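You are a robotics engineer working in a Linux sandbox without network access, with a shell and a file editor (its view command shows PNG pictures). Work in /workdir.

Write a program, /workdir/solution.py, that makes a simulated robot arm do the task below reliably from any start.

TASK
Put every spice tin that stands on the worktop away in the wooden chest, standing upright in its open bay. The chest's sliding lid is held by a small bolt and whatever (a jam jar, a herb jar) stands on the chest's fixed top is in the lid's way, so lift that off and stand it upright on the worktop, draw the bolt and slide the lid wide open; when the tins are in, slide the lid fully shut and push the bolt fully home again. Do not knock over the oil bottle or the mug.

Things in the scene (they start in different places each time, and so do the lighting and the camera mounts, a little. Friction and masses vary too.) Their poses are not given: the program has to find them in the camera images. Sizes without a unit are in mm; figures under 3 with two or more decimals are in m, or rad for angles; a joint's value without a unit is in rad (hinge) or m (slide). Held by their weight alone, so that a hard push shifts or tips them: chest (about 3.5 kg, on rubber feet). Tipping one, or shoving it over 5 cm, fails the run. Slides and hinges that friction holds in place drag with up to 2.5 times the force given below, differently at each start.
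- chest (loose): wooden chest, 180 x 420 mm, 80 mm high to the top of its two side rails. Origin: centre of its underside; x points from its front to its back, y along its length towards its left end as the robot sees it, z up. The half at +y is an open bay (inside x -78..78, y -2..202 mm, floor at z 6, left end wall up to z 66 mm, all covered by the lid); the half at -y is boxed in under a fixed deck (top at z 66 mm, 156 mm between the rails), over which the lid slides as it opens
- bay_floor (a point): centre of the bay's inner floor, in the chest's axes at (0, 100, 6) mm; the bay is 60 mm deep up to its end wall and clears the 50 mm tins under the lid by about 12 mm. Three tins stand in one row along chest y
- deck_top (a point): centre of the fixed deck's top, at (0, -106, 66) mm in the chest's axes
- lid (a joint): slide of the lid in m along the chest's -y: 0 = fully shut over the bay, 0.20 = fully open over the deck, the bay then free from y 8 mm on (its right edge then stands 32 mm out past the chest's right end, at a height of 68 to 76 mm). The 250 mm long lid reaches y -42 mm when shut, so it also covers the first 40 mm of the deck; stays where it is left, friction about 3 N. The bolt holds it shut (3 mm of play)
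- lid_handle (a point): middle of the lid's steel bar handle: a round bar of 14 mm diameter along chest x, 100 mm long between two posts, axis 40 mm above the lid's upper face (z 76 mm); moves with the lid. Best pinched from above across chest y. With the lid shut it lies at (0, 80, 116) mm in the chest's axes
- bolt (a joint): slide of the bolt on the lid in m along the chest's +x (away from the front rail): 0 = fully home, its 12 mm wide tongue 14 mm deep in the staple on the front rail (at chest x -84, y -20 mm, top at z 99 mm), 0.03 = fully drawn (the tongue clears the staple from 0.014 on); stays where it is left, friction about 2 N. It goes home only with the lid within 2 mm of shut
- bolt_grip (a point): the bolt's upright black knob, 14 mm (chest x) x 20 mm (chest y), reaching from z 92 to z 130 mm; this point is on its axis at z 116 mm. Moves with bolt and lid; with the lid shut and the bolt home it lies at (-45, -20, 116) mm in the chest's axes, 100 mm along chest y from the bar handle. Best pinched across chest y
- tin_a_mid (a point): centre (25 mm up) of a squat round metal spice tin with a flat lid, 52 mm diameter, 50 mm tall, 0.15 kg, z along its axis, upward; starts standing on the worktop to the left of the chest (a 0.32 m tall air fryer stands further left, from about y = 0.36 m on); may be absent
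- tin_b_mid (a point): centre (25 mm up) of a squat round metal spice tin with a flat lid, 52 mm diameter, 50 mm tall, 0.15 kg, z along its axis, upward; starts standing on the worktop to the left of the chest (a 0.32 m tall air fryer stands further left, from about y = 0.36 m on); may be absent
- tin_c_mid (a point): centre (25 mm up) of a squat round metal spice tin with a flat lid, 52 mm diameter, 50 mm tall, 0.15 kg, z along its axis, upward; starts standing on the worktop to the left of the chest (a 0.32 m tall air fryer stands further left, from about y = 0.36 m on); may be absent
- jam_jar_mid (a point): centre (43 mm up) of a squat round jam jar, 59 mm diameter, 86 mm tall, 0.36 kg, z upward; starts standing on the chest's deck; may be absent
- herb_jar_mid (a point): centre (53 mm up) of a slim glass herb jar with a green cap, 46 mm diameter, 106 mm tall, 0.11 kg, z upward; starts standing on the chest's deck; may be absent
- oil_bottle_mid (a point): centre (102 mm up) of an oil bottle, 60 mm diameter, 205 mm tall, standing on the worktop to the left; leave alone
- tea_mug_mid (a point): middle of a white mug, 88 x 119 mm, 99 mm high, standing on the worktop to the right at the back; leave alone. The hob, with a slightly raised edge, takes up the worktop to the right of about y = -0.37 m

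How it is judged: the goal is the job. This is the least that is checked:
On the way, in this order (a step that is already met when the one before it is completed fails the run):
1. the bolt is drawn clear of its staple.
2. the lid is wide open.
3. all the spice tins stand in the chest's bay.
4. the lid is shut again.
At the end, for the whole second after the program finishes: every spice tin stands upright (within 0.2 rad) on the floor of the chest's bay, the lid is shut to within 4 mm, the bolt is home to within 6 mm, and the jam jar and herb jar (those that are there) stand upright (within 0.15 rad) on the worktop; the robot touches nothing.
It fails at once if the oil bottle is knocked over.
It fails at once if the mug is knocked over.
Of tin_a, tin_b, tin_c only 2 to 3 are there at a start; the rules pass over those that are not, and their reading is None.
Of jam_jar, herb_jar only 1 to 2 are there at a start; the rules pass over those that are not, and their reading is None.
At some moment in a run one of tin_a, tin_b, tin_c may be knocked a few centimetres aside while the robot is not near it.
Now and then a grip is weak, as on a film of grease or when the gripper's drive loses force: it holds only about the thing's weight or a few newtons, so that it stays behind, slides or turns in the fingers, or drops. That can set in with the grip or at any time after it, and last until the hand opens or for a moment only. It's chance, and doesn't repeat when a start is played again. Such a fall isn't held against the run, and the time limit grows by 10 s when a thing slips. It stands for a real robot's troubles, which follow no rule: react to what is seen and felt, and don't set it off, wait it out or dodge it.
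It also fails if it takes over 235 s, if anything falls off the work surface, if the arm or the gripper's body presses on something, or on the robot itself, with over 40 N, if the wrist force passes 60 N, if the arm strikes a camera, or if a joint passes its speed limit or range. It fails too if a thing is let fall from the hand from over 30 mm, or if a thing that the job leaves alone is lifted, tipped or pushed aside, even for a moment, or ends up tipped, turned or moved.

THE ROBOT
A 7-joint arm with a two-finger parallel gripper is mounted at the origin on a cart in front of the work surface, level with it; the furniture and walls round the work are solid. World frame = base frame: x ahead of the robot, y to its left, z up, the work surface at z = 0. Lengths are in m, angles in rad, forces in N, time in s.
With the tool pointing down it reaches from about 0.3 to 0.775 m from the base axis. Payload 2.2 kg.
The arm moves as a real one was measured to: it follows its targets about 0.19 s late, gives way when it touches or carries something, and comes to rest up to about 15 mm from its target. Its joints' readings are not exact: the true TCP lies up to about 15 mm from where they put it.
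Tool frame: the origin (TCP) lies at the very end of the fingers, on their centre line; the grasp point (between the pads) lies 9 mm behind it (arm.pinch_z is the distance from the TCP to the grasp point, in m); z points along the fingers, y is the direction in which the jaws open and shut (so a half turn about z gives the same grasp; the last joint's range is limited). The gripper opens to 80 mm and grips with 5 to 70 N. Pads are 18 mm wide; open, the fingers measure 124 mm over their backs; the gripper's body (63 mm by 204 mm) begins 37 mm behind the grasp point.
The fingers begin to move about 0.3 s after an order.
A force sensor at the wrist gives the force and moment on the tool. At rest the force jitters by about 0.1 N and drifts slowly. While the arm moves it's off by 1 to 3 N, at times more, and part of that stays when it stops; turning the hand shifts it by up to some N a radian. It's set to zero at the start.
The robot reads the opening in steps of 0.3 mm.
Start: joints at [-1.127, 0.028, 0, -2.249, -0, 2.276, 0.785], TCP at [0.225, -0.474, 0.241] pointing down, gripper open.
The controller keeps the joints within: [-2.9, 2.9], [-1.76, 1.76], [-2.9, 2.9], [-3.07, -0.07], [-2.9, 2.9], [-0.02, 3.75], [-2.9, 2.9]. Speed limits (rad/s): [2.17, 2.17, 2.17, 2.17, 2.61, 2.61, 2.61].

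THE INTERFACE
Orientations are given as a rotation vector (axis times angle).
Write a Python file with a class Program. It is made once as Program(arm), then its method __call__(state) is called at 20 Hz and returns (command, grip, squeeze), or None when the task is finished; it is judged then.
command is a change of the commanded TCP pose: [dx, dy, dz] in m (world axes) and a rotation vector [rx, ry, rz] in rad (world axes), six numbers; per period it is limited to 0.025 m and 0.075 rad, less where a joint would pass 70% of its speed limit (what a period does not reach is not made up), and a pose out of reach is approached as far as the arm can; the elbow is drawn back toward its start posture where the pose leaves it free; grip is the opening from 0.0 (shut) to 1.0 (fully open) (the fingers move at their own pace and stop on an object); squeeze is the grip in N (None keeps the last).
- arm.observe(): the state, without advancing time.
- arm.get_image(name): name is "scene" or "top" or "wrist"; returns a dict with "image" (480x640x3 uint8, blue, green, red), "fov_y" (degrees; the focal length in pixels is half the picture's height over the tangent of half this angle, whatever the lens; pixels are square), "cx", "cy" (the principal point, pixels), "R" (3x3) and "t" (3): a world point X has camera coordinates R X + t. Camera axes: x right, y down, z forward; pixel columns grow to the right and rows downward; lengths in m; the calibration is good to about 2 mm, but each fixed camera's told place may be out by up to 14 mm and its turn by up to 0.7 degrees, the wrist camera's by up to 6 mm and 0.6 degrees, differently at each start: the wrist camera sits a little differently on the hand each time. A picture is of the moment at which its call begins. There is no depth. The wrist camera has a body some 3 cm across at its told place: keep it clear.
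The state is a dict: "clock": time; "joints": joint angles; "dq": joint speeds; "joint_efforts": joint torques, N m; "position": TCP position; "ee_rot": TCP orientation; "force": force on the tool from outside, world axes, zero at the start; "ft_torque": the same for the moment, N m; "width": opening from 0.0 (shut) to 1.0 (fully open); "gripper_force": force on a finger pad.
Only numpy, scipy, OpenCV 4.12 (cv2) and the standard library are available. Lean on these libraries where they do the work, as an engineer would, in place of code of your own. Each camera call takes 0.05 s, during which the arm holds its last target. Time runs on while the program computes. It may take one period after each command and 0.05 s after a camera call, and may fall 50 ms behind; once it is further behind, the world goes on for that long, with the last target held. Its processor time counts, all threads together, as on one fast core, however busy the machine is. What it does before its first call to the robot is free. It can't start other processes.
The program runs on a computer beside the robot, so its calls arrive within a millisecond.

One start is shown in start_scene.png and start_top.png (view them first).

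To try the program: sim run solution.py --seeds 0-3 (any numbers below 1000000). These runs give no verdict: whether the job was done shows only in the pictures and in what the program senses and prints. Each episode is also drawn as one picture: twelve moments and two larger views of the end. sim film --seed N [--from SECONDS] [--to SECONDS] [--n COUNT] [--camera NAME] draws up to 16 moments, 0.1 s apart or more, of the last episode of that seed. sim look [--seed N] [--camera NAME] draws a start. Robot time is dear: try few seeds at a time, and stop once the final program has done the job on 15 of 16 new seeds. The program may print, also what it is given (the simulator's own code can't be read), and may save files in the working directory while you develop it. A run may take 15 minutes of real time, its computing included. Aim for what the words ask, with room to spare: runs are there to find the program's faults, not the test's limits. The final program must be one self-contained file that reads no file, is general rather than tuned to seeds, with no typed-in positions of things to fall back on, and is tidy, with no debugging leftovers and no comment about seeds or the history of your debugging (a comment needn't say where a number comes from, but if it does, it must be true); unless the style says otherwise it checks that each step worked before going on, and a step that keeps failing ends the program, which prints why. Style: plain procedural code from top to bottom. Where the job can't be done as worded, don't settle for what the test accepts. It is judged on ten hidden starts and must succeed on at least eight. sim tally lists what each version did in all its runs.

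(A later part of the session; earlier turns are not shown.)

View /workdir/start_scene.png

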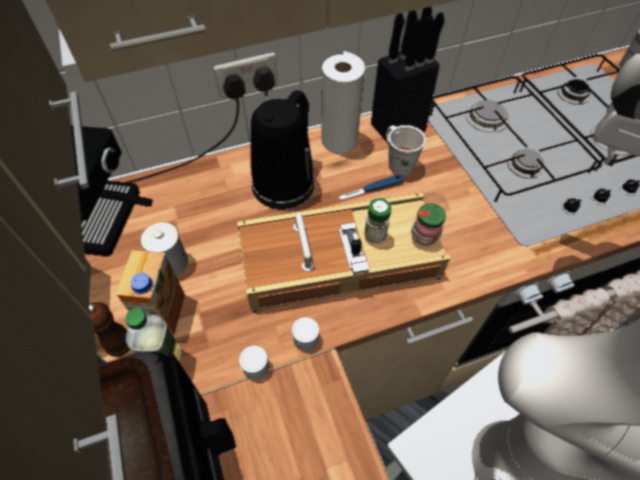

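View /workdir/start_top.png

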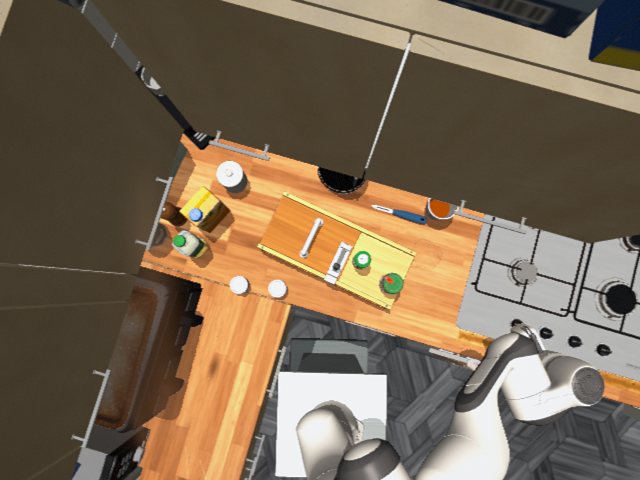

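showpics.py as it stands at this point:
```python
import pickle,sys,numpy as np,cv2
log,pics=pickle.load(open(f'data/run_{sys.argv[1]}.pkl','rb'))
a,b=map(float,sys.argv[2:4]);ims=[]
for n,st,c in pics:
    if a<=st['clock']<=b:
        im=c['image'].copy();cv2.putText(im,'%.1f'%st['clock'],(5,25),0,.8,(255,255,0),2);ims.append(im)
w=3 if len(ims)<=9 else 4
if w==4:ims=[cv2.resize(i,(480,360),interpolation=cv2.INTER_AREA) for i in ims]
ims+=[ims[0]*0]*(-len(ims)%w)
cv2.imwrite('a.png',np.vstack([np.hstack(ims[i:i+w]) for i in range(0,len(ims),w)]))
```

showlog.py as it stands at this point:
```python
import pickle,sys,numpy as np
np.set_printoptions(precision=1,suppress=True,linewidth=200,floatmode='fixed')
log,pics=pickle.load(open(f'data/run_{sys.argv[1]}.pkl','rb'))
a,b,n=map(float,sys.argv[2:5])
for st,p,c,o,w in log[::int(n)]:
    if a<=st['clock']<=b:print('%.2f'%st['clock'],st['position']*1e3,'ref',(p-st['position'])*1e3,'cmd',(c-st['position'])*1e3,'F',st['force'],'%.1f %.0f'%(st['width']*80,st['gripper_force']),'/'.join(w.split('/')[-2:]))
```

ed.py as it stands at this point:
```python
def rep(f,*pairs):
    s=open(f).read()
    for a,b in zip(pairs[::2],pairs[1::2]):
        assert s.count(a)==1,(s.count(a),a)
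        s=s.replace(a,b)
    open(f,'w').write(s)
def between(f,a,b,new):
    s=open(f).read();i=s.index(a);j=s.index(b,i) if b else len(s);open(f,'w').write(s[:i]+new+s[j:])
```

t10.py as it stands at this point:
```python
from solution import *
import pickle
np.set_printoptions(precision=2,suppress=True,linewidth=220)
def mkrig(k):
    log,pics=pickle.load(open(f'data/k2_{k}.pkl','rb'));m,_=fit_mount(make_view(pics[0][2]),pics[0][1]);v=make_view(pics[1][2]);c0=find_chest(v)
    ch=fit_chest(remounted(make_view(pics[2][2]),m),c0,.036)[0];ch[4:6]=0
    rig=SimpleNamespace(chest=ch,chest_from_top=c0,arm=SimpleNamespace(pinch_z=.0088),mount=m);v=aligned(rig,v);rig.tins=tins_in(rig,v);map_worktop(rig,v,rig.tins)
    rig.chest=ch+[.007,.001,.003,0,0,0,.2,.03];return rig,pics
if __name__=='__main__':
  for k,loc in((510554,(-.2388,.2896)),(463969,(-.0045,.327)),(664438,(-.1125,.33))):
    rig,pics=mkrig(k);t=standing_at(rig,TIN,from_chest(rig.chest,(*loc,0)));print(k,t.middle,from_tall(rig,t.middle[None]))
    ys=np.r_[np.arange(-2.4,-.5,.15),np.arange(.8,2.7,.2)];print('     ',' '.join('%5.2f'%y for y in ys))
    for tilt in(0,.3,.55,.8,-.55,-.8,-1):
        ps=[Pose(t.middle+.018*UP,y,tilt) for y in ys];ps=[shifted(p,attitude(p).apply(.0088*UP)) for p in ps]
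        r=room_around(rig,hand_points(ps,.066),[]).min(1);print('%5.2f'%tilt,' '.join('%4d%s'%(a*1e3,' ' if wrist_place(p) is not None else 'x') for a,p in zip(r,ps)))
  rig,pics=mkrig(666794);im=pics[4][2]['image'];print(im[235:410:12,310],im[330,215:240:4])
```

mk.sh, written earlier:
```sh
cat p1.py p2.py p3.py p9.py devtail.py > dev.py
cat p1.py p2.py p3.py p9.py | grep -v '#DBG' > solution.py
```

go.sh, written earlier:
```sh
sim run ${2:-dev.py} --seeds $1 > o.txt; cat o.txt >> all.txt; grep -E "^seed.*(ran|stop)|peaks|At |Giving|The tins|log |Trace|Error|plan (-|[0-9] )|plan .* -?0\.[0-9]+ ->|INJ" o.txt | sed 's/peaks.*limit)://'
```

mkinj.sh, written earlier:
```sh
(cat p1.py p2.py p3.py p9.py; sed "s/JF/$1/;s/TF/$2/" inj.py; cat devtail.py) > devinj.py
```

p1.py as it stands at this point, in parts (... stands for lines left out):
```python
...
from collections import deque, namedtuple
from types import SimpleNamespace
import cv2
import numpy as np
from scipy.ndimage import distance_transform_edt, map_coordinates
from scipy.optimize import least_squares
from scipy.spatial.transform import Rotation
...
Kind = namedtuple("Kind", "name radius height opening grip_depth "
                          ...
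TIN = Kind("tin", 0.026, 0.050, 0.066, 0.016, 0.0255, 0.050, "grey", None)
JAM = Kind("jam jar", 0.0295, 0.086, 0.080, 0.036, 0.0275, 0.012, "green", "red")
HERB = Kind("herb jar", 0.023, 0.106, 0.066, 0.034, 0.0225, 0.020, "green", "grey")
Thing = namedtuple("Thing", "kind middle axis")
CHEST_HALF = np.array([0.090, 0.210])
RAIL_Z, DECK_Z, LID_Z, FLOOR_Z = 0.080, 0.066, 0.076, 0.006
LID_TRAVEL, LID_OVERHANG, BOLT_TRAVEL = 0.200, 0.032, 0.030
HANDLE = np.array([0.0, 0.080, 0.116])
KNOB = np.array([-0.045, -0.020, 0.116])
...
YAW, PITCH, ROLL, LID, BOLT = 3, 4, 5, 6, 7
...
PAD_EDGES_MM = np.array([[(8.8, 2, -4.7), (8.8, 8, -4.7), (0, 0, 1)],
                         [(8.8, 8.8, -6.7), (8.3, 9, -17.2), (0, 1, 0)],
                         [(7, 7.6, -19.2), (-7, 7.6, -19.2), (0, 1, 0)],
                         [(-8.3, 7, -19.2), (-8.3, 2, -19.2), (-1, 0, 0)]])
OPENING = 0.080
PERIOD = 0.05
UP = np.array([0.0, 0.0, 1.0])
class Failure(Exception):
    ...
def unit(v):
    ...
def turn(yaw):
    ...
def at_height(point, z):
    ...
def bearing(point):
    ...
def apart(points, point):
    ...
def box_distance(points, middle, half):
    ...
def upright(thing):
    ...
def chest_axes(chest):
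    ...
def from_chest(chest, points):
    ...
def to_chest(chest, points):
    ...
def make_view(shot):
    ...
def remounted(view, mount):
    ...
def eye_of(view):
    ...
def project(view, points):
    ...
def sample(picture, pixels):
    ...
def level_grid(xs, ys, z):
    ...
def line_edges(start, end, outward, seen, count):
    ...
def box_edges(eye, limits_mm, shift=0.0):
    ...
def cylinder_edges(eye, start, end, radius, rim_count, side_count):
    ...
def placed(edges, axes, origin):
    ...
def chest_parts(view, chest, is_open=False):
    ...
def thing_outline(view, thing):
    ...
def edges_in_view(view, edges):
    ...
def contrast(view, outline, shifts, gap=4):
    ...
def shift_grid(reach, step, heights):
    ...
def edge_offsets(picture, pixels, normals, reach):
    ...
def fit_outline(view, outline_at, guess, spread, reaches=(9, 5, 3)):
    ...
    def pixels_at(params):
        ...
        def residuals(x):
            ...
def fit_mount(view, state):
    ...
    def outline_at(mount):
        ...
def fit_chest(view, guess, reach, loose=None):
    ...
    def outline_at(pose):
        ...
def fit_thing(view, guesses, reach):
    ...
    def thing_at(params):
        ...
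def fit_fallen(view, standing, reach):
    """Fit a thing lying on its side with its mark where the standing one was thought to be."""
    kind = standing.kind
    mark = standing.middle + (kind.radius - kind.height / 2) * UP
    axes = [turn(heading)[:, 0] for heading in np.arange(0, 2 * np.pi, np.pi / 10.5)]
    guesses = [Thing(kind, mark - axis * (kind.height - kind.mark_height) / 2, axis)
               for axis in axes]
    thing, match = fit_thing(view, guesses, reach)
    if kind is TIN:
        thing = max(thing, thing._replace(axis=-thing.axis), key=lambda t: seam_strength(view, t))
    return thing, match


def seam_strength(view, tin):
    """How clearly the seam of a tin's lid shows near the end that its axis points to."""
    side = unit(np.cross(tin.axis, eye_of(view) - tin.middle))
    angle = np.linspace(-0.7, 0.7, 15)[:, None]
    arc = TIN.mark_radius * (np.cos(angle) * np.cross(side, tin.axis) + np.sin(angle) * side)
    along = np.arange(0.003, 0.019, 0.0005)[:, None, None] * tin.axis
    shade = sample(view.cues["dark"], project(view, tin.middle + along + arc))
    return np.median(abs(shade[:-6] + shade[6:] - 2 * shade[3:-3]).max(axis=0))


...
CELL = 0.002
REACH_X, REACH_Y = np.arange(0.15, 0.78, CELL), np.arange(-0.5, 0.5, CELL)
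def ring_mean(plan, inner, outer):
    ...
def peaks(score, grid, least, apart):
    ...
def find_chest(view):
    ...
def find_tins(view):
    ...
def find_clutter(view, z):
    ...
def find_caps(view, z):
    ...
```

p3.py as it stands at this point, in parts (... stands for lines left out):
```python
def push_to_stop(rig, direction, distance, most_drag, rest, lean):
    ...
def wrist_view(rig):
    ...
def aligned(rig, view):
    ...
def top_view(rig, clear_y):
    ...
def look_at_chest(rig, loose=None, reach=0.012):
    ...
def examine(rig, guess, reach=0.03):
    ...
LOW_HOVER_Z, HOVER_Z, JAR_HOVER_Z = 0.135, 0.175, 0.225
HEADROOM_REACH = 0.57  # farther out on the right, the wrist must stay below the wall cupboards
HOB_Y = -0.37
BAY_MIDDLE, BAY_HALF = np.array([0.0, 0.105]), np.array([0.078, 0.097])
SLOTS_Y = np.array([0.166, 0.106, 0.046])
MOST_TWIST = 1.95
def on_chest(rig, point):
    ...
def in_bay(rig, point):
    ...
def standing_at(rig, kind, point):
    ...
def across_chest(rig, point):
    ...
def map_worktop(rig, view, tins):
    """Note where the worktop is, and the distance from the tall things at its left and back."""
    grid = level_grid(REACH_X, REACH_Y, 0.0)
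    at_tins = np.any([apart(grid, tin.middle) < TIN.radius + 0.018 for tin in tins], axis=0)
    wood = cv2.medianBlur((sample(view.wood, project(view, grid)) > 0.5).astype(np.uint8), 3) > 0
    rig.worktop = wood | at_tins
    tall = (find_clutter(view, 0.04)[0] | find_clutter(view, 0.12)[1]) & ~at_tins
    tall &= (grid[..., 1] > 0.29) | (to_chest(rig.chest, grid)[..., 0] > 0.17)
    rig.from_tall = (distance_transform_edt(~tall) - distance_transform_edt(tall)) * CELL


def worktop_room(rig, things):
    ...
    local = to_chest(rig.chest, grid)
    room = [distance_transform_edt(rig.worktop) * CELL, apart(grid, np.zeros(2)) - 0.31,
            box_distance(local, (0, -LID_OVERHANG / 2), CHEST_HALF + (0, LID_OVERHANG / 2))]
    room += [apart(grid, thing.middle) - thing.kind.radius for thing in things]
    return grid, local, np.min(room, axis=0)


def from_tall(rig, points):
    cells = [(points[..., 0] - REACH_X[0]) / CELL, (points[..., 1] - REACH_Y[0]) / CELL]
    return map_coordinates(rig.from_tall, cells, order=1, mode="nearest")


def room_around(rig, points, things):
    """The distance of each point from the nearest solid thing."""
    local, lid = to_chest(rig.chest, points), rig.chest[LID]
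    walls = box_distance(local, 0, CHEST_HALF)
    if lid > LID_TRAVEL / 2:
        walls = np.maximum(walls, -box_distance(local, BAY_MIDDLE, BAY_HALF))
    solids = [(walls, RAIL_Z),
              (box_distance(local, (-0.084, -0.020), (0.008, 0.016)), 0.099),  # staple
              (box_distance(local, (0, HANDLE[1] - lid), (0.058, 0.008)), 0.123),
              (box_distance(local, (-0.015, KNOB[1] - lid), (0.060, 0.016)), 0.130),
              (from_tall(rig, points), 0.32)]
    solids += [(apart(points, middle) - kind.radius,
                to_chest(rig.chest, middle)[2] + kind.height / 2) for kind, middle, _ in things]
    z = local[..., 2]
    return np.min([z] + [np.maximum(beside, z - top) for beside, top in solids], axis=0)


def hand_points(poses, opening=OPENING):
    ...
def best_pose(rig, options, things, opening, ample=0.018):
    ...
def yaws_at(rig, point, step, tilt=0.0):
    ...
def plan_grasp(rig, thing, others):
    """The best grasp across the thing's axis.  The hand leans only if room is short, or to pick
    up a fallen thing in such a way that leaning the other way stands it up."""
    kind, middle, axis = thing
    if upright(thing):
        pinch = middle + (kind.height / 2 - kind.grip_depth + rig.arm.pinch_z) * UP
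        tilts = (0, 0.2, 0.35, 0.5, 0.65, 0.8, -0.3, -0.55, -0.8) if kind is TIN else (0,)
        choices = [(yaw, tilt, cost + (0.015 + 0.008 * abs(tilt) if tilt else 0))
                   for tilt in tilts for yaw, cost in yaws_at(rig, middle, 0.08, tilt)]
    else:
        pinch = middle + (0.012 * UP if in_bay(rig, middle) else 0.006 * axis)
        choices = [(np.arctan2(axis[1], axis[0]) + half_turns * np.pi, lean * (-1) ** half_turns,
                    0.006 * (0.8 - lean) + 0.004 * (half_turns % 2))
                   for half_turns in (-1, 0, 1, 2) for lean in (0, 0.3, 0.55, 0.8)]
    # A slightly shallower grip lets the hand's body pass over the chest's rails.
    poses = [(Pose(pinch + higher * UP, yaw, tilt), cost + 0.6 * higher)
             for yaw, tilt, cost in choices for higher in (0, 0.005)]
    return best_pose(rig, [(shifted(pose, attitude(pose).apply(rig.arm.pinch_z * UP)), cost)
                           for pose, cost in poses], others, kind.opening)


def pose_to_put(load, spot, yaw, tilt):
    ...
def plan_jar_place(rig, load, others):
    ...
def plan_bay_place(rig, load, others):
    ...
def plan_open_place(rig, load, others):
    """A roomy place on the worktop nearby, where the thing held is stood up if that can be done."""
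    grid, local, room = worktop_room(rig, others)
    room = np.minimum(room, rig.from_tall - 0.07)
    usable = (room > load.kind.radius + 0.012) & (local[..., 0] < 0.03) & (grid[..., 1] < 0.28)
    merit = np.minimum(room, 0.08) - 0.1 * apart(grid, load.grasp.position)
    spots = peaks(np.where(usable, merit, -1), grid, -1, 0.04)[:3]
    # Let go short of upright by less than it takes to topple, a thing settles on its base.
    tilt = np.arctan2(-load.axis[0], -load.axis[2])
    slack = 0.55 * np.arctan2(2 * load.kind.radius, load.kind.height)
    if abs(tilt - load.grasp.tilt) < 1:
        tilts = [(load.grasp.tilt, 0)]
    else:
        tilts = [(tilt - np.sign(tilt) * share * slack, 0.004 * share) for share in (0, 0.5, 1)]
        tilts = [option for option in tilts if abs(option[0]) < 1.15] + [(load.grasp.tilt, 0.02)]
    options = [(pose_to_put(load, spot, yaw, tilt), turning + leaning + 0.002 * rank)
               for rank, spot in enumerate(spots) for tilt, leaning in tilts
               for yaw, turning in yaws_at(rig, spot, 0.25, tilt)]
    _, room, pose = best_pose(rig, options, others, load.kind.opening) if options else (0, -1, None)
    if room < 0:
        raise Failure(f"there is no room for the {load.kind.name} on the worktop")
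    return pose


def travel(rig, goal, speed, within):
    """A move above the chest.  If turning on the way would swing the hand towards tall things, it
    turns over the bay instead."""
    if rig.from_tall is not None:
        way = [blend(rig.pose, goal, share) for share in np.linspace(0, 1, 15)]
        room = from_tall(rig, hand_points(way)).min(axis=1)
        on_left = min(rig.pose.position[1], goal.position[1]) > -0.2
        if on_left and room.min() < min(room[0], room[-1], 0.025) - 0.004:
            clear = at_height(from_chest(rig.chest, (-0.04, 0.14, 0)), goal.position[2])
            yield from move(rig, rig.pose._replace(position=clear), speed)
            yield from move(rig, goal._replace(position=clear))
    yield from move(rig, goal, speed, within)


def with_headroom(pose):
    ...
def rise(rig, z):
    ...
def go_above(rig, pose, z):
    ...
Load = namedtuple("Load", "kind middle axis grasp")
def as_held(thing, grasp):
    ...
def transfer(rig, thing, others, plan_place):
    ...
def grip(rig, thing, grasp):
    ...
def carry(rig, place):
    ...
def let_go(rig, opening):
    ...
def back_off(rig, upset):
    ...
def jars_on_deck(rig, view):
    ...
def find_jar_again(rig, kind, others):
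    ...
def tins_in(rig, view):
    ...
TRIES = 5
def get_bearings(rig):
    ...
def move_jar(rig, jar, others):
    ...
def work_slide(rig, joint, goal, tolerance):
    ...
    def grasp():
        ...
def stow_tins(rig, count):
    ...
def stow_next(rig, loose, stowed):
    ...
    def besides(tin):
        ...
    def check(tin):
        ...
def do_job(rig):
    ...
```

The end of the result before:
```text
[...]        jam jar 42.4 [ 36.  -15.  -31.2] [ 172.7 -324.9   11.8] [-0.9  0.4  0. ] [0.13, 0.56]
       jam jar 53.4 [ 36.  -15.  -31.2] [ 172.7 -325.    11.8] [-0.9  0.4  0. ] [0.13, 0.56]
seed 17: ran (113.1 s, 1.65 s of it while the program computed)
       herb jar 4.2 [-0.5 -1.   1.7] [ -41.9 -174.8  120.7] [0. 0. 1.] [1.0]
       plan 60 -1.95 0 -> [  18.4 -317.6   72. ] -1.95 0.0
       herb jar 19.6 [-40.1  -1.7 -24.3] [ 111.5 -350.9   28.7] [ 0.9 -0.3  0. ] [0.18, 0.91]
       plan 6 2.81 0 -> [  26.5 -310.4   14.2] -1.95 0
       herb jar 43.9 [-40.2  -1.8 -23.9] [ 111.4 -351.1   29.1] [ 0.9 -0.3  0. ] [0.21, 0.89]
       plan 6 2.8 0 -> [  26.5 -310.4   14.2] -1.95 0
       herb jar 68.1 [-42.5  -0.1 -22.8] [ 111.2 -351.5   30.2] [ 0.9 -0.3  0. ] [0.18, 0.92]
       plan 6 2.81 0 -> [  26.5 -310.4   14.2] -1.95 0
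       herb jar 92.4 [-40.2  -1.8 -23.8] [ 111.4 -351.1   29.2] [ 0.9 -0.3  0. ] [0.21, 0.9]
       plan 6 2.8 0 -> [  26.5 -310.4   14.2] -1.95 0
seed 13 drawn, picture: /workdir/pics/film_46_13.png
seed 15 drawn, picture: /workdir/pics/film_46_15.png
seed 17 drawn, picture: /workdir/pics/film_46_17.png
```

```bash
cd /workdir; for k in 771619 653386 722678; do cp data/run_$k.pkl data/k2_j$k.pkl; python3 showpics.py $k 10 29; mv a.png a$k.png; done; python3 -c "
import cv2,numpy as np
cv2.imwrite('a.png',np.vstack([cv2.imread(f'a{k}.png') for k in (771619,653386,722678)]))"; python3 showlog.py 722678 28 29.6 3; python3 showlog.py 722678 8 10 2
```

View /workdir/a.png

```text
28.11 [ 481.7 -385.7   83.5] ref [-0.2 -0.0 -1.6] cmd [ 3.1 -2.8 -1.6] F [ 0.3 -0.6  0.4] 66.1 0 grip/move
28.31 [ 483.1 -386.4   84.4] ref [-1.5  0.7 -3.6] cmd [ 0.6 -1.5 -4.9] F [ 0.3 -0.6  0.1] 66.1 0 grip/move
28.46 [ 482.6 -386.4   83.5] ref [-1.0  0.9 -6.2] cmd [ 0.9 -1.1 -8.1] F [ 0.3 -0.4  0.1] 66.1 0 grip/move
28.61 [ 481.7 -386.0   81.1] ref [ -0.0   0.7 -10.4] cmd [  2.1  -1.3 -12.8] F [ 0.4 -0.2  0.1] 66.1 0 grip/move
28.76 [ 480.3 -384.6   76.3] ref [  1.4  -0.3 -14.8] cmd [  4.4  -2.8 -17.9] F [ 0.8 -0.7  0.4] 66.1 0 grip/move
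28.91 [ 480.2 -383.8   68.8] ref [  1.6  -0.8 -18.0] cmd [  5.2  -3.9 -21.8] F [ 0.4 -0.2  0.5] 66.1 0 grip/move
29.06 [ 480.1 -383.2   58.1] ref [  1.8  -1.0 -18.0] cmd [  6.0  -4.9 -22.0] F [-0.0 -0.5  0.8] 66.1 0 grip/move
29.21 [ 480.3 -383.3   56.4] ref [ 0.0 -0.0  0.1] cmd [ 3.4 -2.8  1.0] F [-5.0  5.3 15.7] 65.9 8 let_go/set_fingers
29.36 [ 480.7 -383.4   57.2] ref [-0.4  0.1 -0.7] cmd [ 3.0 -2.7  0.2] F [-0.8  0.3  2.4] 65.9 1 let_go/set_fingers
29.51 [ 481.0 -383.1   57.3] ref [-0.7 -0.2 -0.8] cmd [ 2.7 -3.0  0.1] F [-0.5  3.7  5.0] 68.1 2 let_go/set_fingers
8.02 [ 402.4 -163.0  154.5] ref [-2.5  1.0 19.5] cmd [-5.3  2.0 26.4] F [ 0.7 -0.7 -1.4] 44.3 40 move_jar/transfer
8.12 [ 401.5 -162.8  163.6] ref [-1.5  0.4 10.4] cmd [-4.5  1.5 18.1] F [ 0.5  0.2 -0.4] 44.3 40 transfer/carry
8.22 [ 400.7 -162.6  170.9] ref [-0.8 -2.7  3.1] cmd [-3.6 -1.5  9.5] F [ 0.3  0.0 -0.5] 44.3 40 transfer/carry
8.32 [ 400.2 -162.8  174.8] ref [-0.2 -9.1 -0.8] cmd [-2.9 -7.9  3.9] F [ 0.3  0.2 -0.5] 44.3 40 transfer/carry
8.42 [ 399.5 -164.2  175.4] ref [  0.7 -18.5  -1.4] cmd [ -1.7 -18.0   2.8] F [ 0.3  0.3 -2.1] 44.3 40 transfer/carry
8.52 [ 397.9 -167.7  175.4] ref [  2.4 -29.7  -1.4] cmd [  1.1 -30.5   2.4] F [ 0.5  0.4 -1.2] 44.3 40 transfer/carry
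8.62 [ 396.8 -174.7  176.0] ref [  3.8 -40.6  -2.0] cmd [  3.7 -43.0   1.0] F [ 0.1  0.3 -1.2] 44.3 40 transfer/carry
8.72 [ 397.0 -186.5  177.2] ref [  3.9 -48.4  -3.2] cmd [  4.7 -52.1  -1.3] F [ 0.5  2.0 -1.1] 44.3 40 transfer/carry
8.82 [ 397.7 -203.4  178.2] ref [  3.4 -51.6  -4.2] cmd [  4.7 -55.7  -3.7] F [-0.2  1.7 -0.6] 44.3 40 transfer/carry
8.92 [ 398.5 -223.8  178.4] ref [  2.9 -50.1  -4.4] cmd [  4.6 -54.1  -5.1] F [-0.7  0.1 -0.2] 44.3 40 transfer/carry
9.02 [ 399.0 -245.2  177.6] ref [  2.7 -45.2  -3.6] cmd [  4.8 -48.8  -4.9] F [ 0.4 -0.9 -1.1] 44.3 40 transfer/carry
9.12 [ 399.4 -265.4  176.0] ref [  2.4 -37.9  -2.0] cmd [  4.9 -41.1  -3.3] F [ 0.7 -0.7 -0.9] 44.3 40 transfer/carry
9.22 [ 400.0 -283.0  174.3] ref [  1.9 -28.9  -0.3] cmd [  4.7 -31.8  -1.1] F [ 0.4 -0.3 -1.7] 44.3 40 transfer/carry
9.32 [ 401.0 -297.4  173.0] ref [  1.0 -19.2   1.0] cmd [  3.7 -21.8   0.9] F [ 0.7 -0.3 -0.5] 46.5 0 transfer/carry
9.42 [ 402.4 -308.0  172.9] ref [-0.4 -9.9  1.1] cmd [  1.8 -12.3   1.3] F [ 0.0 -0.7  0.4] 55.1 0 transfer/carry
9.52 [ 403.5 -314.6  173.4] ref [-1.5 -3.4  0.6] cmd [-0.1 -5.6  0.9] F [ 0.4 -0.4  0.1] 52.5 0 transfer/carry
9.62 [ 403.9 -317.7  173.7] ref [-1.9 -0.3  0.3] cmd [-1.2 -2.0  0.5] F [ 0.1 -0.4  0.1] 43.5 0 transfer/carry
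9.72 [ 403.7 -318.5  173.7] ref [-1.7  0.5  0.1] cmd [-1.2 -0.8  0.3] F [ 0.0 -0.5  0.1] 33.7 0 carry/move
9.82 [ 403.4 -318.7  173.7] ref [-1.4  0.7  0.1] cmd [-1.0 -0.6  0.4] F [ 0.4 -0.2 -0.3] 23.6 0 let_go/set_fingers
9.92 [ 403.2 -318.9  173.7] ref [-1.2  0.9  0.1] cmd [-0.8 -0.4  0.4] F [ 0.5 -0.1  0.0] 13.8 0 let_go/set_fingers
```

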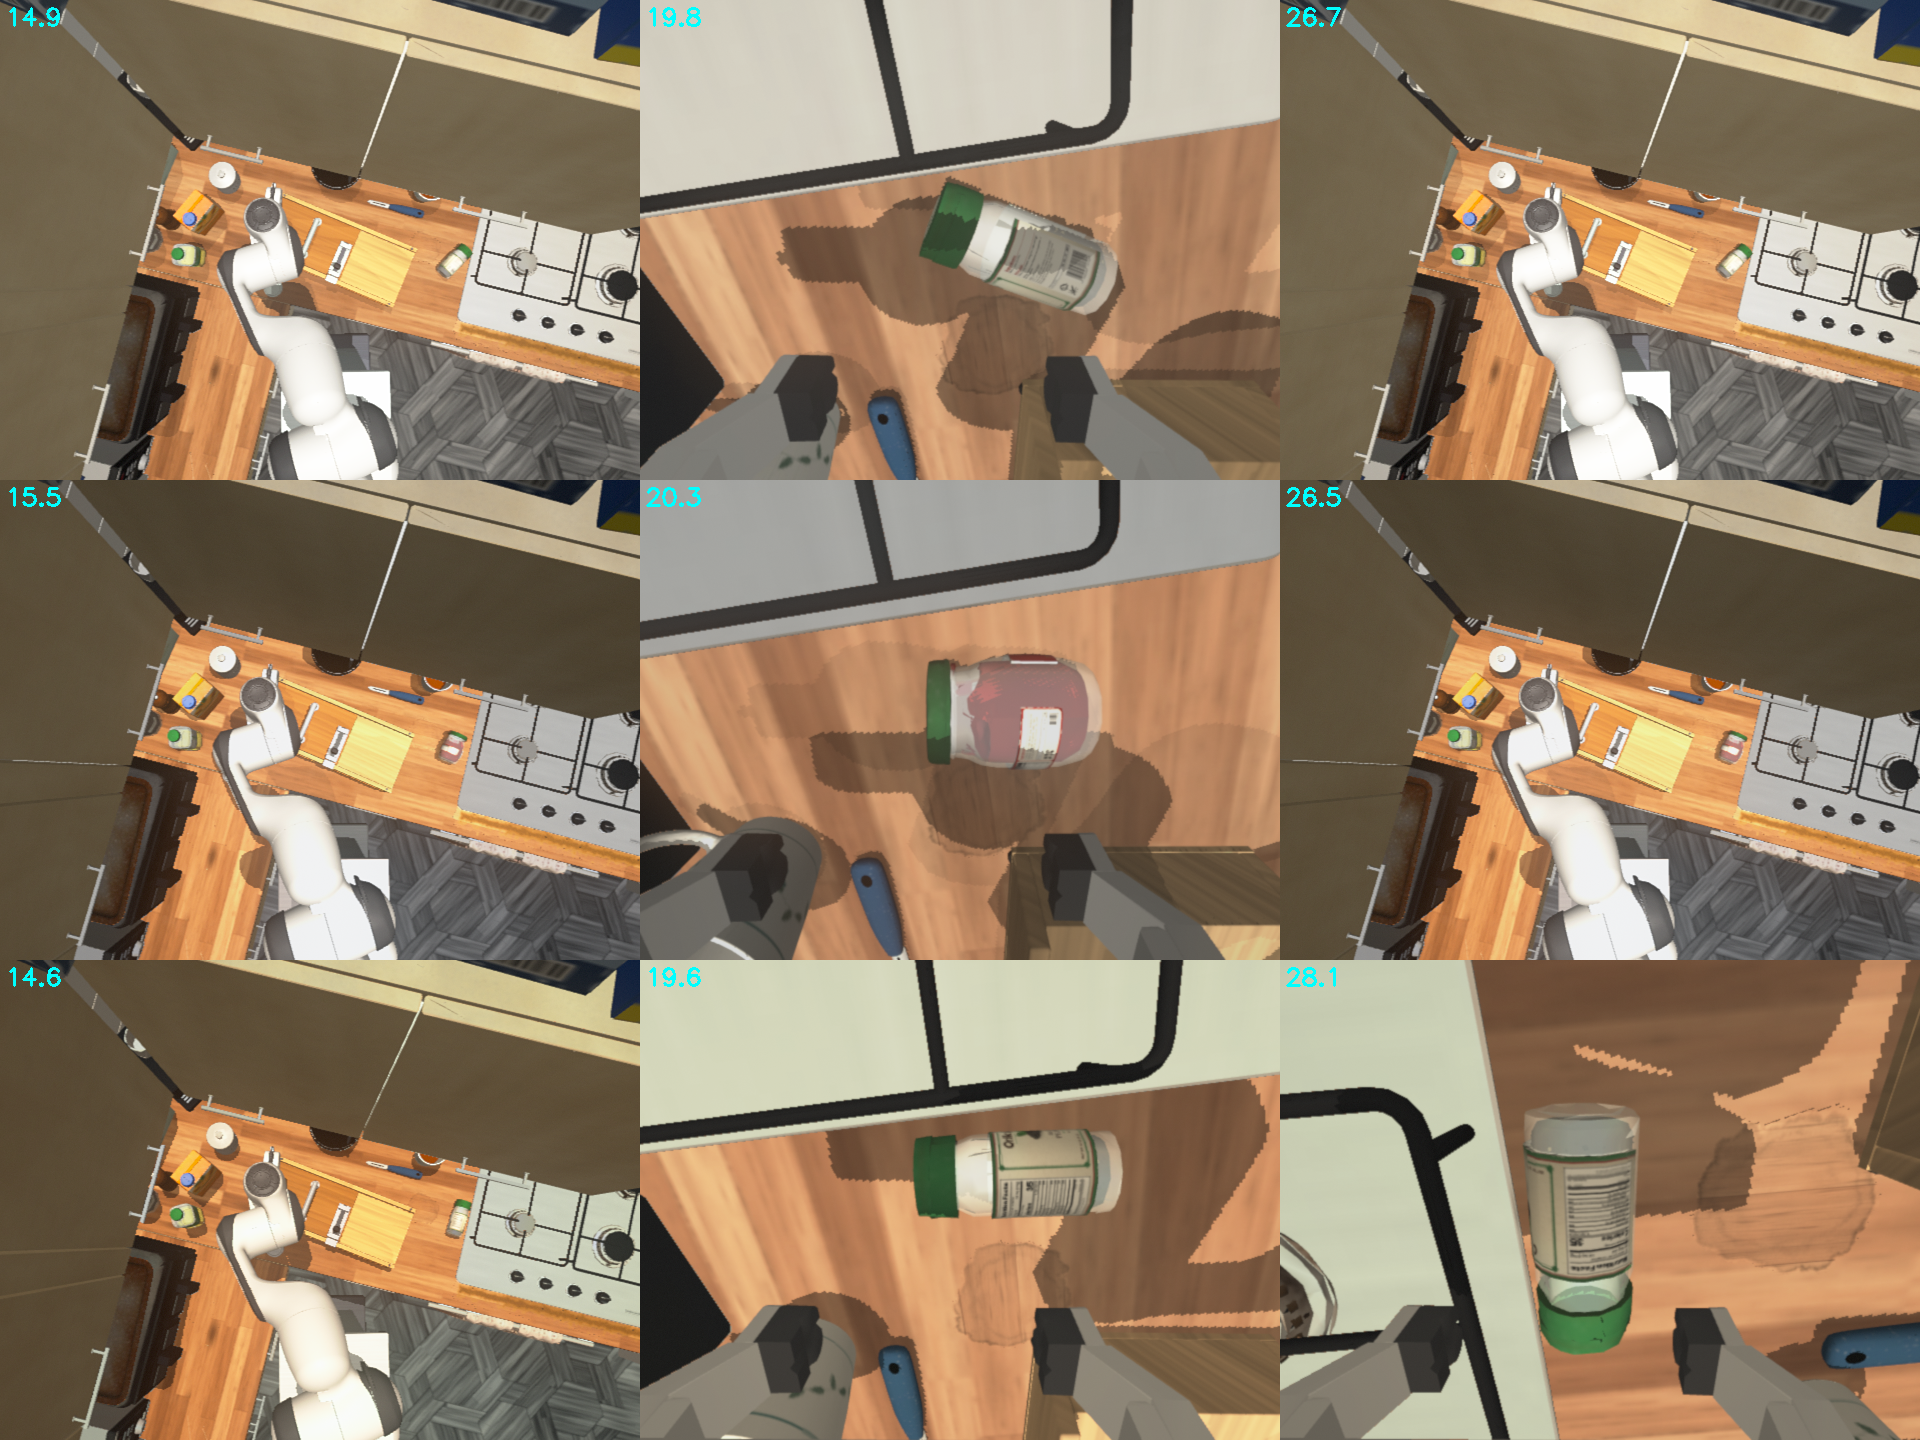

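```bash
cd /workdir; python3 - <<'E'
from ed import *
between('p1.py','    axes = [turn(heading)','def seam_strength','''    to_mark = (kind.height - kind.mark_height) / 2
    axes = [turn(heading)[:, 0] for heading in np.arange(0, np.pi, np.pi / 18)]
    thing, match = fit_thing(view, [Thing(kind, mark - to_mark * a, a) for a in axes], reach)
    end_for_end = Thing(kind, thing.middle + 2 * to_mark * thing.axis, -thing.axis)
    if kind is TIN:
        return max(thing, end_for_end, key=lambda tin: seam_strength(view, tin)), match
    return max((fit_thing(view, [way], 0.008) for way in (thing, end_for_end)), key=lambda f: f[1])


''')
E
sh mk.sh; cat > t12.py <<'E'
from t10 import *
for k,kind,t in(('j771619',HERB,19.8),('j653386',JAM,20.3),('j722678',HERB,19.6)):
    rig,pics=mkrig(k);rig.chest-=[.007,.001,.003,0,0,0,.2,.03];_,st,c=min(pics,key=lambda p:abs(p[1]['clock']-t))
    th,q=fit_fallen(remounted(make_view(c),rig.mount),standing_at(rig,kind,st['position']),.04);print(to_chest(rig.chest,th.middle)*1e3,th.axis,q)
    _,r,g=plan_grasp(rig,th,[]);print(r,g,plan_open_place(rig,as_held(th,g),[]))
E
python3 t12.py
```

```text
[  97.2 -338.5   35.3] [ 0.7  -0.71  0.  ] 0.8977272727272727
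0.02120281399984806 Pose(position=array([ 0.47, -0.37,  0.03]), yaw=np.float64(2.3516250065397157), tilt=0) Pose(position=array([ 0.41, -0.31,  0.02]), yaw=np.float64(-1.9779142522503512), tilt=0)
[  98.08 -330.62   15.47] [ 0.91 -0.41  0.  ] 0.6547619047619048
0.01167034224704476 Pose(position=array([ 0.48, -0.36,  0.02]), yaw=np.float64(2.7148832955184097), tilt=0) Pose(position=array([ 0.41, -0.31,  0.03]), yaw=np.float64(-1.9746297355585467), tilt=0)
[ 111.47 -350.87   28.62] [ 0.94 -0.33  0.  ] 0.8636363636363636
0.005775755208515526 Pose(position=array([ 0.48, -0.39,  0.02]), yaw=np.float64(2.804593598496013), tilt=0) Pose(position=array([ 0.41, -0.31,  0.02]), yaw=np.float64(-1.9536269846431915), tilt=0)
```

```bash
cd /workdir; python3 - <<'E'
from ed import *
rep('p3.py','''distance_transform_edt(tall)) * CELL
''','''distance_transform_edt(tall)) * CELL
    rig.from_hob = distance_transform_edt(wood | (grid[..., 1] > HOB_Y + 0.02)) * CELL - CELL
''','''def from_tall(rig, points):
''','''def read_map(plan, points):
''','map_coordinates(rig.from_tall, cells','map_coordinates(plan, cells','(from_tall(rig, points), 0.32)]','(read_map(rig.from_hob, points), 0.055), (read_map(rig.from_tall, points), 0.32)]',
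'from_tall(rig, hand_points(way))','read_map(rig.from_tall, hand_points(way))','and the distance from the tall things at its left and back','and the distances from the hob and from tall things',
'0.006 * (0.8 - lean) + 0.004 * (half_turns % 2))','0.006 * (0.8 - lean) + 0.004 * (half_turns % 2) + (0 if lean else 0.012))',
'''               for yaw, turning in yaws_at(rig, spot, 0.25, tilt)]
''','''               for yaw, turning in yaws_at(rig, spot, 0.25, tilt)]
    # What has to stay lying for now is laid with its top to the right, where the hand can lean.
    tops = [attitude(pose).apply(load.axis) for pose, _ in options]
    options = [(pose, cost + (0.03 * (1 + top[1]) if top[2] < 0.5 else 0))
               for (pose, cost), top in zip(options, tops)]
''')
E
sh mk.sh; sh mkinj.sh 0.75 "[]"; sh go.sh 13,15 devinj.py; grep -E "jar [0-9]|plan" o.txt; sh mkinj.sh None "[0.12]"; sh go.sh 13,17 devinj.py; grep -E "tin [0-9]|plan" o.txt;  sh mkinj.sh None "[None,0.7]"; sh go.sh 5,7 devinj.py; grep -E "tin [0-9]|tins|plan" o.txt
```

```text
seed 13: ran (84.28 s, 1.23 s of it while the program computed)
   {'wrist_N': 6.24, 'joint_speed': 0.51}
    INJ 9.3
    At 10 s the herb jar slipped out of the fingers; trying again.
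       plan -2 2.36 0 -> [  24.8 -322.4   14.2] 1.27 0
       plan 24 -1.88 -0.3 -> [ -81.8 -360.9   59.4] 0.77 1.05
    At 71 s the herb jar is not to be seen where it should be; trying again.
    At 79 s the herb jar is not to be seen where it should be; trying again.
    Giving up at 83 s: the herb jar is lost from sight
    log 771619
seed 15: ran (60.67 s, 0.87 s of it while the program computed)
   {'wrist_N': 4.23, 'joint_speed': 0.51}
    INJ 9.6
    At 10 s the jam jar slipped out of the fingers; trying again.
    At 20 s there is no room for the hand around the jam jar; trying again.
    At 31 s there is no room for the hand around the jam jar; trying again.
    At 42 s there is no room for the hand around the jam jar; trying again.
    At 53 s there is no room for the hand around the jam jar; trying again.
    Giving up at 59 s: the jam jar could not be stood on the worktop
    log 653386
       herb jar 4.1 [ 2.2 -2.   4.5] [-30.3 -78.6 123.5] [0. 0. 1.] [0.98]
       plan 34 -1.98 0 -> [  19.7 -316.2   72. ] -1.98 0.0
       herb jar 19.8 [-31.9  15.4 -17.3] [  96.7 -338.1   35.7] [ 0.7 -0.7  0. ] [0.2, 0.89]
       plan -2 2.36 0 -> [  24.8 -322.4   14.2] 1.27 0
       herb jar 43.7 [ -5.5 -20.7 -22.5] [  27.3 -337.6   30.5] [0.3 1.  0. ] [0.25, 0.48]
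       plan 24 -1.88 -0.3 -> [ -81.8 -360.9   59.4] 0.77 1.05
       herb jar 70.9 [-12.9 -10.3 -12.7] [ -88.  -371.7   40.3] [0. 0. 1.] [0.29, 0.24]
       herb jar 78.7 [-10.7  -4.9 -29.9] [ -89.  -333.6   23.1] [0.2 1.  0. ] [0.0, 0.08]
       jam jar 4.1 [-1.4 -2.8 -0.1] [ -18.9 -165.3  108.9] [0. 0. 1.] [0.92]
       plan 36 -1.97 0 -> [  18.5 -320.2   50. ] -1.97 0.0
       jam jar 20.3 [-20.3  22.6 -52.3] [ 102.6 -314.1   -9.3] [ 0.9 -0.4  0. ] [0.12, 0.65]
       jam jar 31.2 [-20.5  22.2 -51.6] [ 102.5 -314.5   -8.6] [ 0.9 -0.4  0. ] [0.12, 0.68]
       jam jar 42.2 [-20.6  22.  -51.1] [ 102.4 -314.8   -8.1] [ 0.9 -0.4  0. ] [0.12, 0.68]
       jam jar 53.1 [-20.6  22.1 -51.3] [ 102.5 -314.7   -8.3] [ 0.9 -0.4  0. ] [0.12, 0.67]
seed 13: ran (169.08 s, 1.83 s of it while the program computed)
   {'wrist_N': 11.5, 'joint_speed': 0.71}
    At 7 s the grip on the herb jar went weak; trying again.
    At 18 s the grip on the herb jar went weak; trying again.
    INJ 66.5
    At 67 s the tin slipped out of the fingers; trying again.
       plan 15 2.69 -0.55 -> [-219.8  165.8   33.9] -1.17 0.58
       plan 7 1.43 0 -> [ -0. 106.  40.] -1.81 0.0
    The tins are in the chest, which is shut and bolted (168 s).
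    log 771619
seed 17: ran (138.57 s, 1.93 s of it while the program computed)
   {'wrist_N': 11.29, 'joint_speed': 0.69}
    INJ 45.1
    At 46 s the tin slipped out of the fingers; trying again.
       plan 7 2.67 0.55 -> [-205.9  216.5   29.8] 1.12 -0.8
    The tins are in the chest, which is shut and bolted (137 s).
    log 722678
       plan 34 -1.98 0 -> [  19.7 -316.2   72. ] -1.98 0.0
       plan 34 -1.98 0 -> [  19.7 -316.2   72. ] -1.98 0.0
       plan 34 -1.98 0 -> [  19.7 -316.2   72. ] -1.98 0.0
       tin 61.4 [4.  3.9 4.4] [-172.9  130.8   22.5] [0. 0. 1.] [1.0]
       plan 20 -0.75 0 -> [ -0. 166.  40.] -1.72 0.0
       tin 73.9 [-0.6  6.5 -2.9] [-179.6  154.7   22.1] [ 0.9 -0.4 -0. ] [0.38, 1.0]
       plan 15 2.69 -0.55 -> [-219.8  165.8   33.9] -1.17 0.58
       tin 104.2 [-1.1  5.2 -4.7] [-207.1  156.7   20.3] [0. 0. 1.] [1.0]
       plan 18 -1.29 0 -> [ -0. 166.  40.] -1.72 0.0
       tin 117.0 [ 2.6 -3.4 -2.2] [  1.9 164.7  30. ] [0. 0. 1.] [1.0]
       tin 122.1 [-2.5  8.8 -2. ] [-223.8  279.8   23. ] [0. 0. 1.] [0.99]
       plan 7 1.43 0 -> [ -0. 106.  40.] -1.81 0.0
       tin 148.1 [ 1.8 -4.8 -0.1] [  5.7 101.8  29.7] [0. 0. 1.] [0.85]
       plan 60 -1.95 0 -> [  18.3 -317.6   72. ] -1.95 0.0
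       tin 39.7 [5.8 7.5 1.4] [-210.6  234.6   22.1] [0. 0. 1.] [1.0]
       plan 31 -1.34 0 -> [  0. 166.  40.] -1.71 0.0
       tin 52.7 [-0.8  9.3 -2. ] [-208.1  205.3   23. ] [-0.9  0.5  0. ] [0.35, 1.0]
       plan 7 2.67 0.55 -> [-205.9  216.5   29.8] 1.12 -0.8
       tin 87.6 [ 0.7  6.6 -3. ] [-202.3  211.2   22. ] [0. 0. 1.] [1.0]
       plan 30 -1.38 0 -> [  0. 166.  40.] -1.71 0.0
       tin 100.1 [ 3.6 -2.4 -0.1] [  3.2 165.2  30.2] [0. 0. 1.] [1.0]
       tin 104.7 [-3.7  8.  -4. ] [-217.5  117.    21. ] [0. 0. 1.] [1.0]
       plan 22 -1.5 0 -> [ -0. 106.  40.] -1.8 0.0
       tin 117.5 [ 3.1 -3.2 -2.3] [  5.5 104.1  29. ] [0. 0. 1.] [0.87]
seed 5: ran (148.92 s, 2.72 s of it while the program computed)
   {'wrist_N': 11.36, 'joint_speed': 0.6}
    INJ 77.3
    At 78 s the tin slipped out of the fingers; trying again.
    At 86 s there is no room for the hand around the tin; trying again.
    At 94 s there is no room for the hand around the tin; trying again.
    At 101 s there is no room for the hand around the tin; trying again.
    At 109 s there is no room for the hand around the tin; trying again.
    At 116 s there is no room for the hand around the tin; trying again.
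    At 124 s there is no room for the hand around the tin; trying again.
    At 131 s there is no room for the hand around the tin; trying again.
    At 139 s there is no room for the hand around the tin; trying again.
    At 146 s there is no room for the hand around the tin; trying again.
    Giving up at 148 s: the tins could not all be put in the bay
    log 606901
seed 7: ran (122.45 s, 1.4 s of it while the program computed)
   {'wrist_N': 10.32, 'joint_speed': 0.6}
    INJ 78.2
    At 79 s the tin slipped out of the fingers; trying again.
    The tins are in the chest, which is shut and bolted (121 s).
    log 312494
       plan 35 -1.93 0 -> [  19.6 -312.5   50. ] -1.93 0.0
       plan 38 -1.93 0 -> [-106.3 -346.8   72. ] -1.93 0.0
      tins 49.5 [array([-99.8, 268.5]), array([-175.3,  144.5]), array([-177.2,  201.4])]
       tin 54.4 [2.8 4.  3.3] [-183.5  204.1   24.1] [0. 0. 1.] [0.84]
       plan 14 -1.36 0 -> [  0. 166.  40.] -1.73 0.0
       tin 66.6 [ 4.  -0.9 -0.5] [  2.7 166.4  29.8] [0. 0. 1.] [1.0]
      tins 68.8 [array([-177.3,  147.4]), array([-98.6, 268.5]), array([  6.3, 164.6])]
       tin 71.4 [-4.2  6.6 -2.7] [-183.5  152.2   22.3] [0. 0. 1.] [1.0]
       plan 20 -0.88 0 -> [ -0. 106.  40.] -1.82 0.0
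      tins 82.0 [array([-98.6, 268.5]), array([  6.3, 164.6]), array([-46. ,  29.9])]
       tin 84.4 [-2.9  2.6 -1.8] [  2.6 166.5  29.5] [0. 0. 1.] [1.0]
       tin 86.3 [-5.9 -0.9 -2.1] [-48.   26.2  29.1] [-1.   0.3  0. ] [0.25, 0.56]
      tins 89.4 [array([-100. ,  268.2]), array([  4.9, 164.3]), array([-47.3,  29.6])]
       tin 91.9 [ 1.2  0.7 -1.4] [  2.7 166.5  29.9] [0. 0. 1.] [1.0]
       tin 93.7 [-1.6 -2.5 -2.5] [-47.8  26.5  28.5] [-1.   0.3  0. ] [0.28, 0.56]
      tins 96.9 [array([-99.8, 268. ]), array([  5.1, 164.1]), array([-45.3,  30.1])]
       tin 99.3 [ 1.2  0.7 -1.4] [  2.8 166.5  29.9] [0. 0. 1.] [1.0]
       tin 101.2 [-3.7 -2.7 -2.1] [-47.8  26.3  28.9] [-1.   0.3  0. ] [0.28, 0.56]
      tins 104.3 [array([-99.7, 268.1]), array([  5.2, 164.1]), array([-47.1,  29.4])]
       tin 106.8 [ 1.2  0.7 -1.3] [  2.7 166.4  29.9] [0. 0. 1.] [1.0]
       tin 108.7 [-1.6 -2.5 -2.5] [-47.8  26.5  28.5] [-1.   0.3  0. ] [0.29, 0.56]
      tins 111.8 [array([-99.8, 268. ]), array([  5.1, 164.1]), array([-45.3,  30.1])]
       tin 114.3 [ 1.2  0.7 -1.3] [  2.7 166.4  30. ] [0. 0. 1.] [1.0]
       tin 116.1 [-3.7 -2.7 -2.1] [-47.8  26.3  28.9] [-1.   0.3  0. ] [0.29, 0.56]
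      tins 119.3 [array([-99.7, 268.1]), array([  5.2, 164.1]), array([-47.1,  29.4])]
       tin 121.8 [ 1.2  0.7 -1.3] [  2.7 166.3  29.9] [0. 0. 1.] [1.0]
       tin 123.6 [-1.6 -2.5 -2.5] [-47.8  26.5  28.6] [-1.   0.3  0. ] [0.29, 0.56]
      tins 126.8 [array([-97.9, 268.7]), array([  5.1, 164.1]), array([-45.3,  30.1])]
       tin 129.2 [ 1.2  0.7 -1.3] [  2.8 166.5  29.9] [0. 0. 1.] [1.0]
       tin 131.1 [-3.7 -2.7 -2.1] [-47.8  26.3  28.9] [-1.   0.3  0. ] [0.29, 0.56]
      tins 134.2 [array([-99.7, 268. ]), array([  5.1, 164.1]), array([-45.2,  30.1])]
       tin 136.7 [ 1.2  0.7 -1.3] [  2.8 166.4  29.9] [0. 0. 1.] [1.0]
       tin 138.5 [-3.7 -2.7 -2.1] [-47.8  26.3  28.9] [-1.   0.3  0. ] [0.29, 0.56]
      tins 141.7 [array([-99.7, 268.1]), array([  5.2, 164.1]), array([-45.2,  30.1])]
       tin 144.1 [ 1.2  0.7 -1.3] [  2.8 166.3  29.9] [0. 0. 1.] [1.0]
       tin 146.0 [-3.7 -2.7 -2.1] [-47.8  26.3  28.9] [-1.   0.3  0. ] [0.29, 0.56]
    Giving up at 148 s: the tins could not all be put in the bay
       plan 46 -1.93 0 -> [  19.1 -321.5   72. ] -1.93 0.0
       plan 28 -1.93 0 -> [ -96.3 -384.1   50. ] -1.93 0.0
      tins 50.1 [array([-172.6,  131.9]), array([-224.9,  180.7]), array([-108.9,  247.4])]
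       tin 55.1 [ 6.7 10.9  2. ] [-230.4  190.7   23.3] [0. 0. 1.] [1.0]
       plan 30 -1.34 0 -> [ -0. 166.  40.] -1.7 0.0
       tin 67.7 [ 3.6 -2.   1.1] [  2.6 165.8  31.8] [0. 0. 1.] [1.0]
      tins 69.9 [array([-171.7,  131.4]), array([  3.6, 165.2]), array([-110.9,  248.3])]
       tin 72.4 [-3.4  8.3 -1.3] [-177.8  138.    23.7] [0. 0. 1.] [1.0]
       plan 26 -0.72 0 -> [  0. 106.  40.] -1.79 0.0
      tins 82.9 [array([  3.6, 165.2]), array([-30.6,  96.9]), array([-110.9,  248.3])]
       tin 85.3 [-0.8  0.5  0.5] [  2.7 165.7  32. ] [0. 0. 1.] [1.0]
       tin 86.8 [-0.6  3.1 -0.9] [-29.8  97.9  27.8] [0. 0. 1.] [1.0]
       tin 88.7 [ 2.  7. -1.] [-109.8  253.6   21.7] [0. 0. 1.] [1.0]
       plan 10 -1.45 0 -> [ 0. 46. 40.] -1.88 0.0
       tin 101.3 [ 4.  -1.4 -3.4] [ 4.3 47.4 30.2] [0. 0. 1.] [0.87]
    The tins are in the chest, which is shut and bolted (121 s).
```

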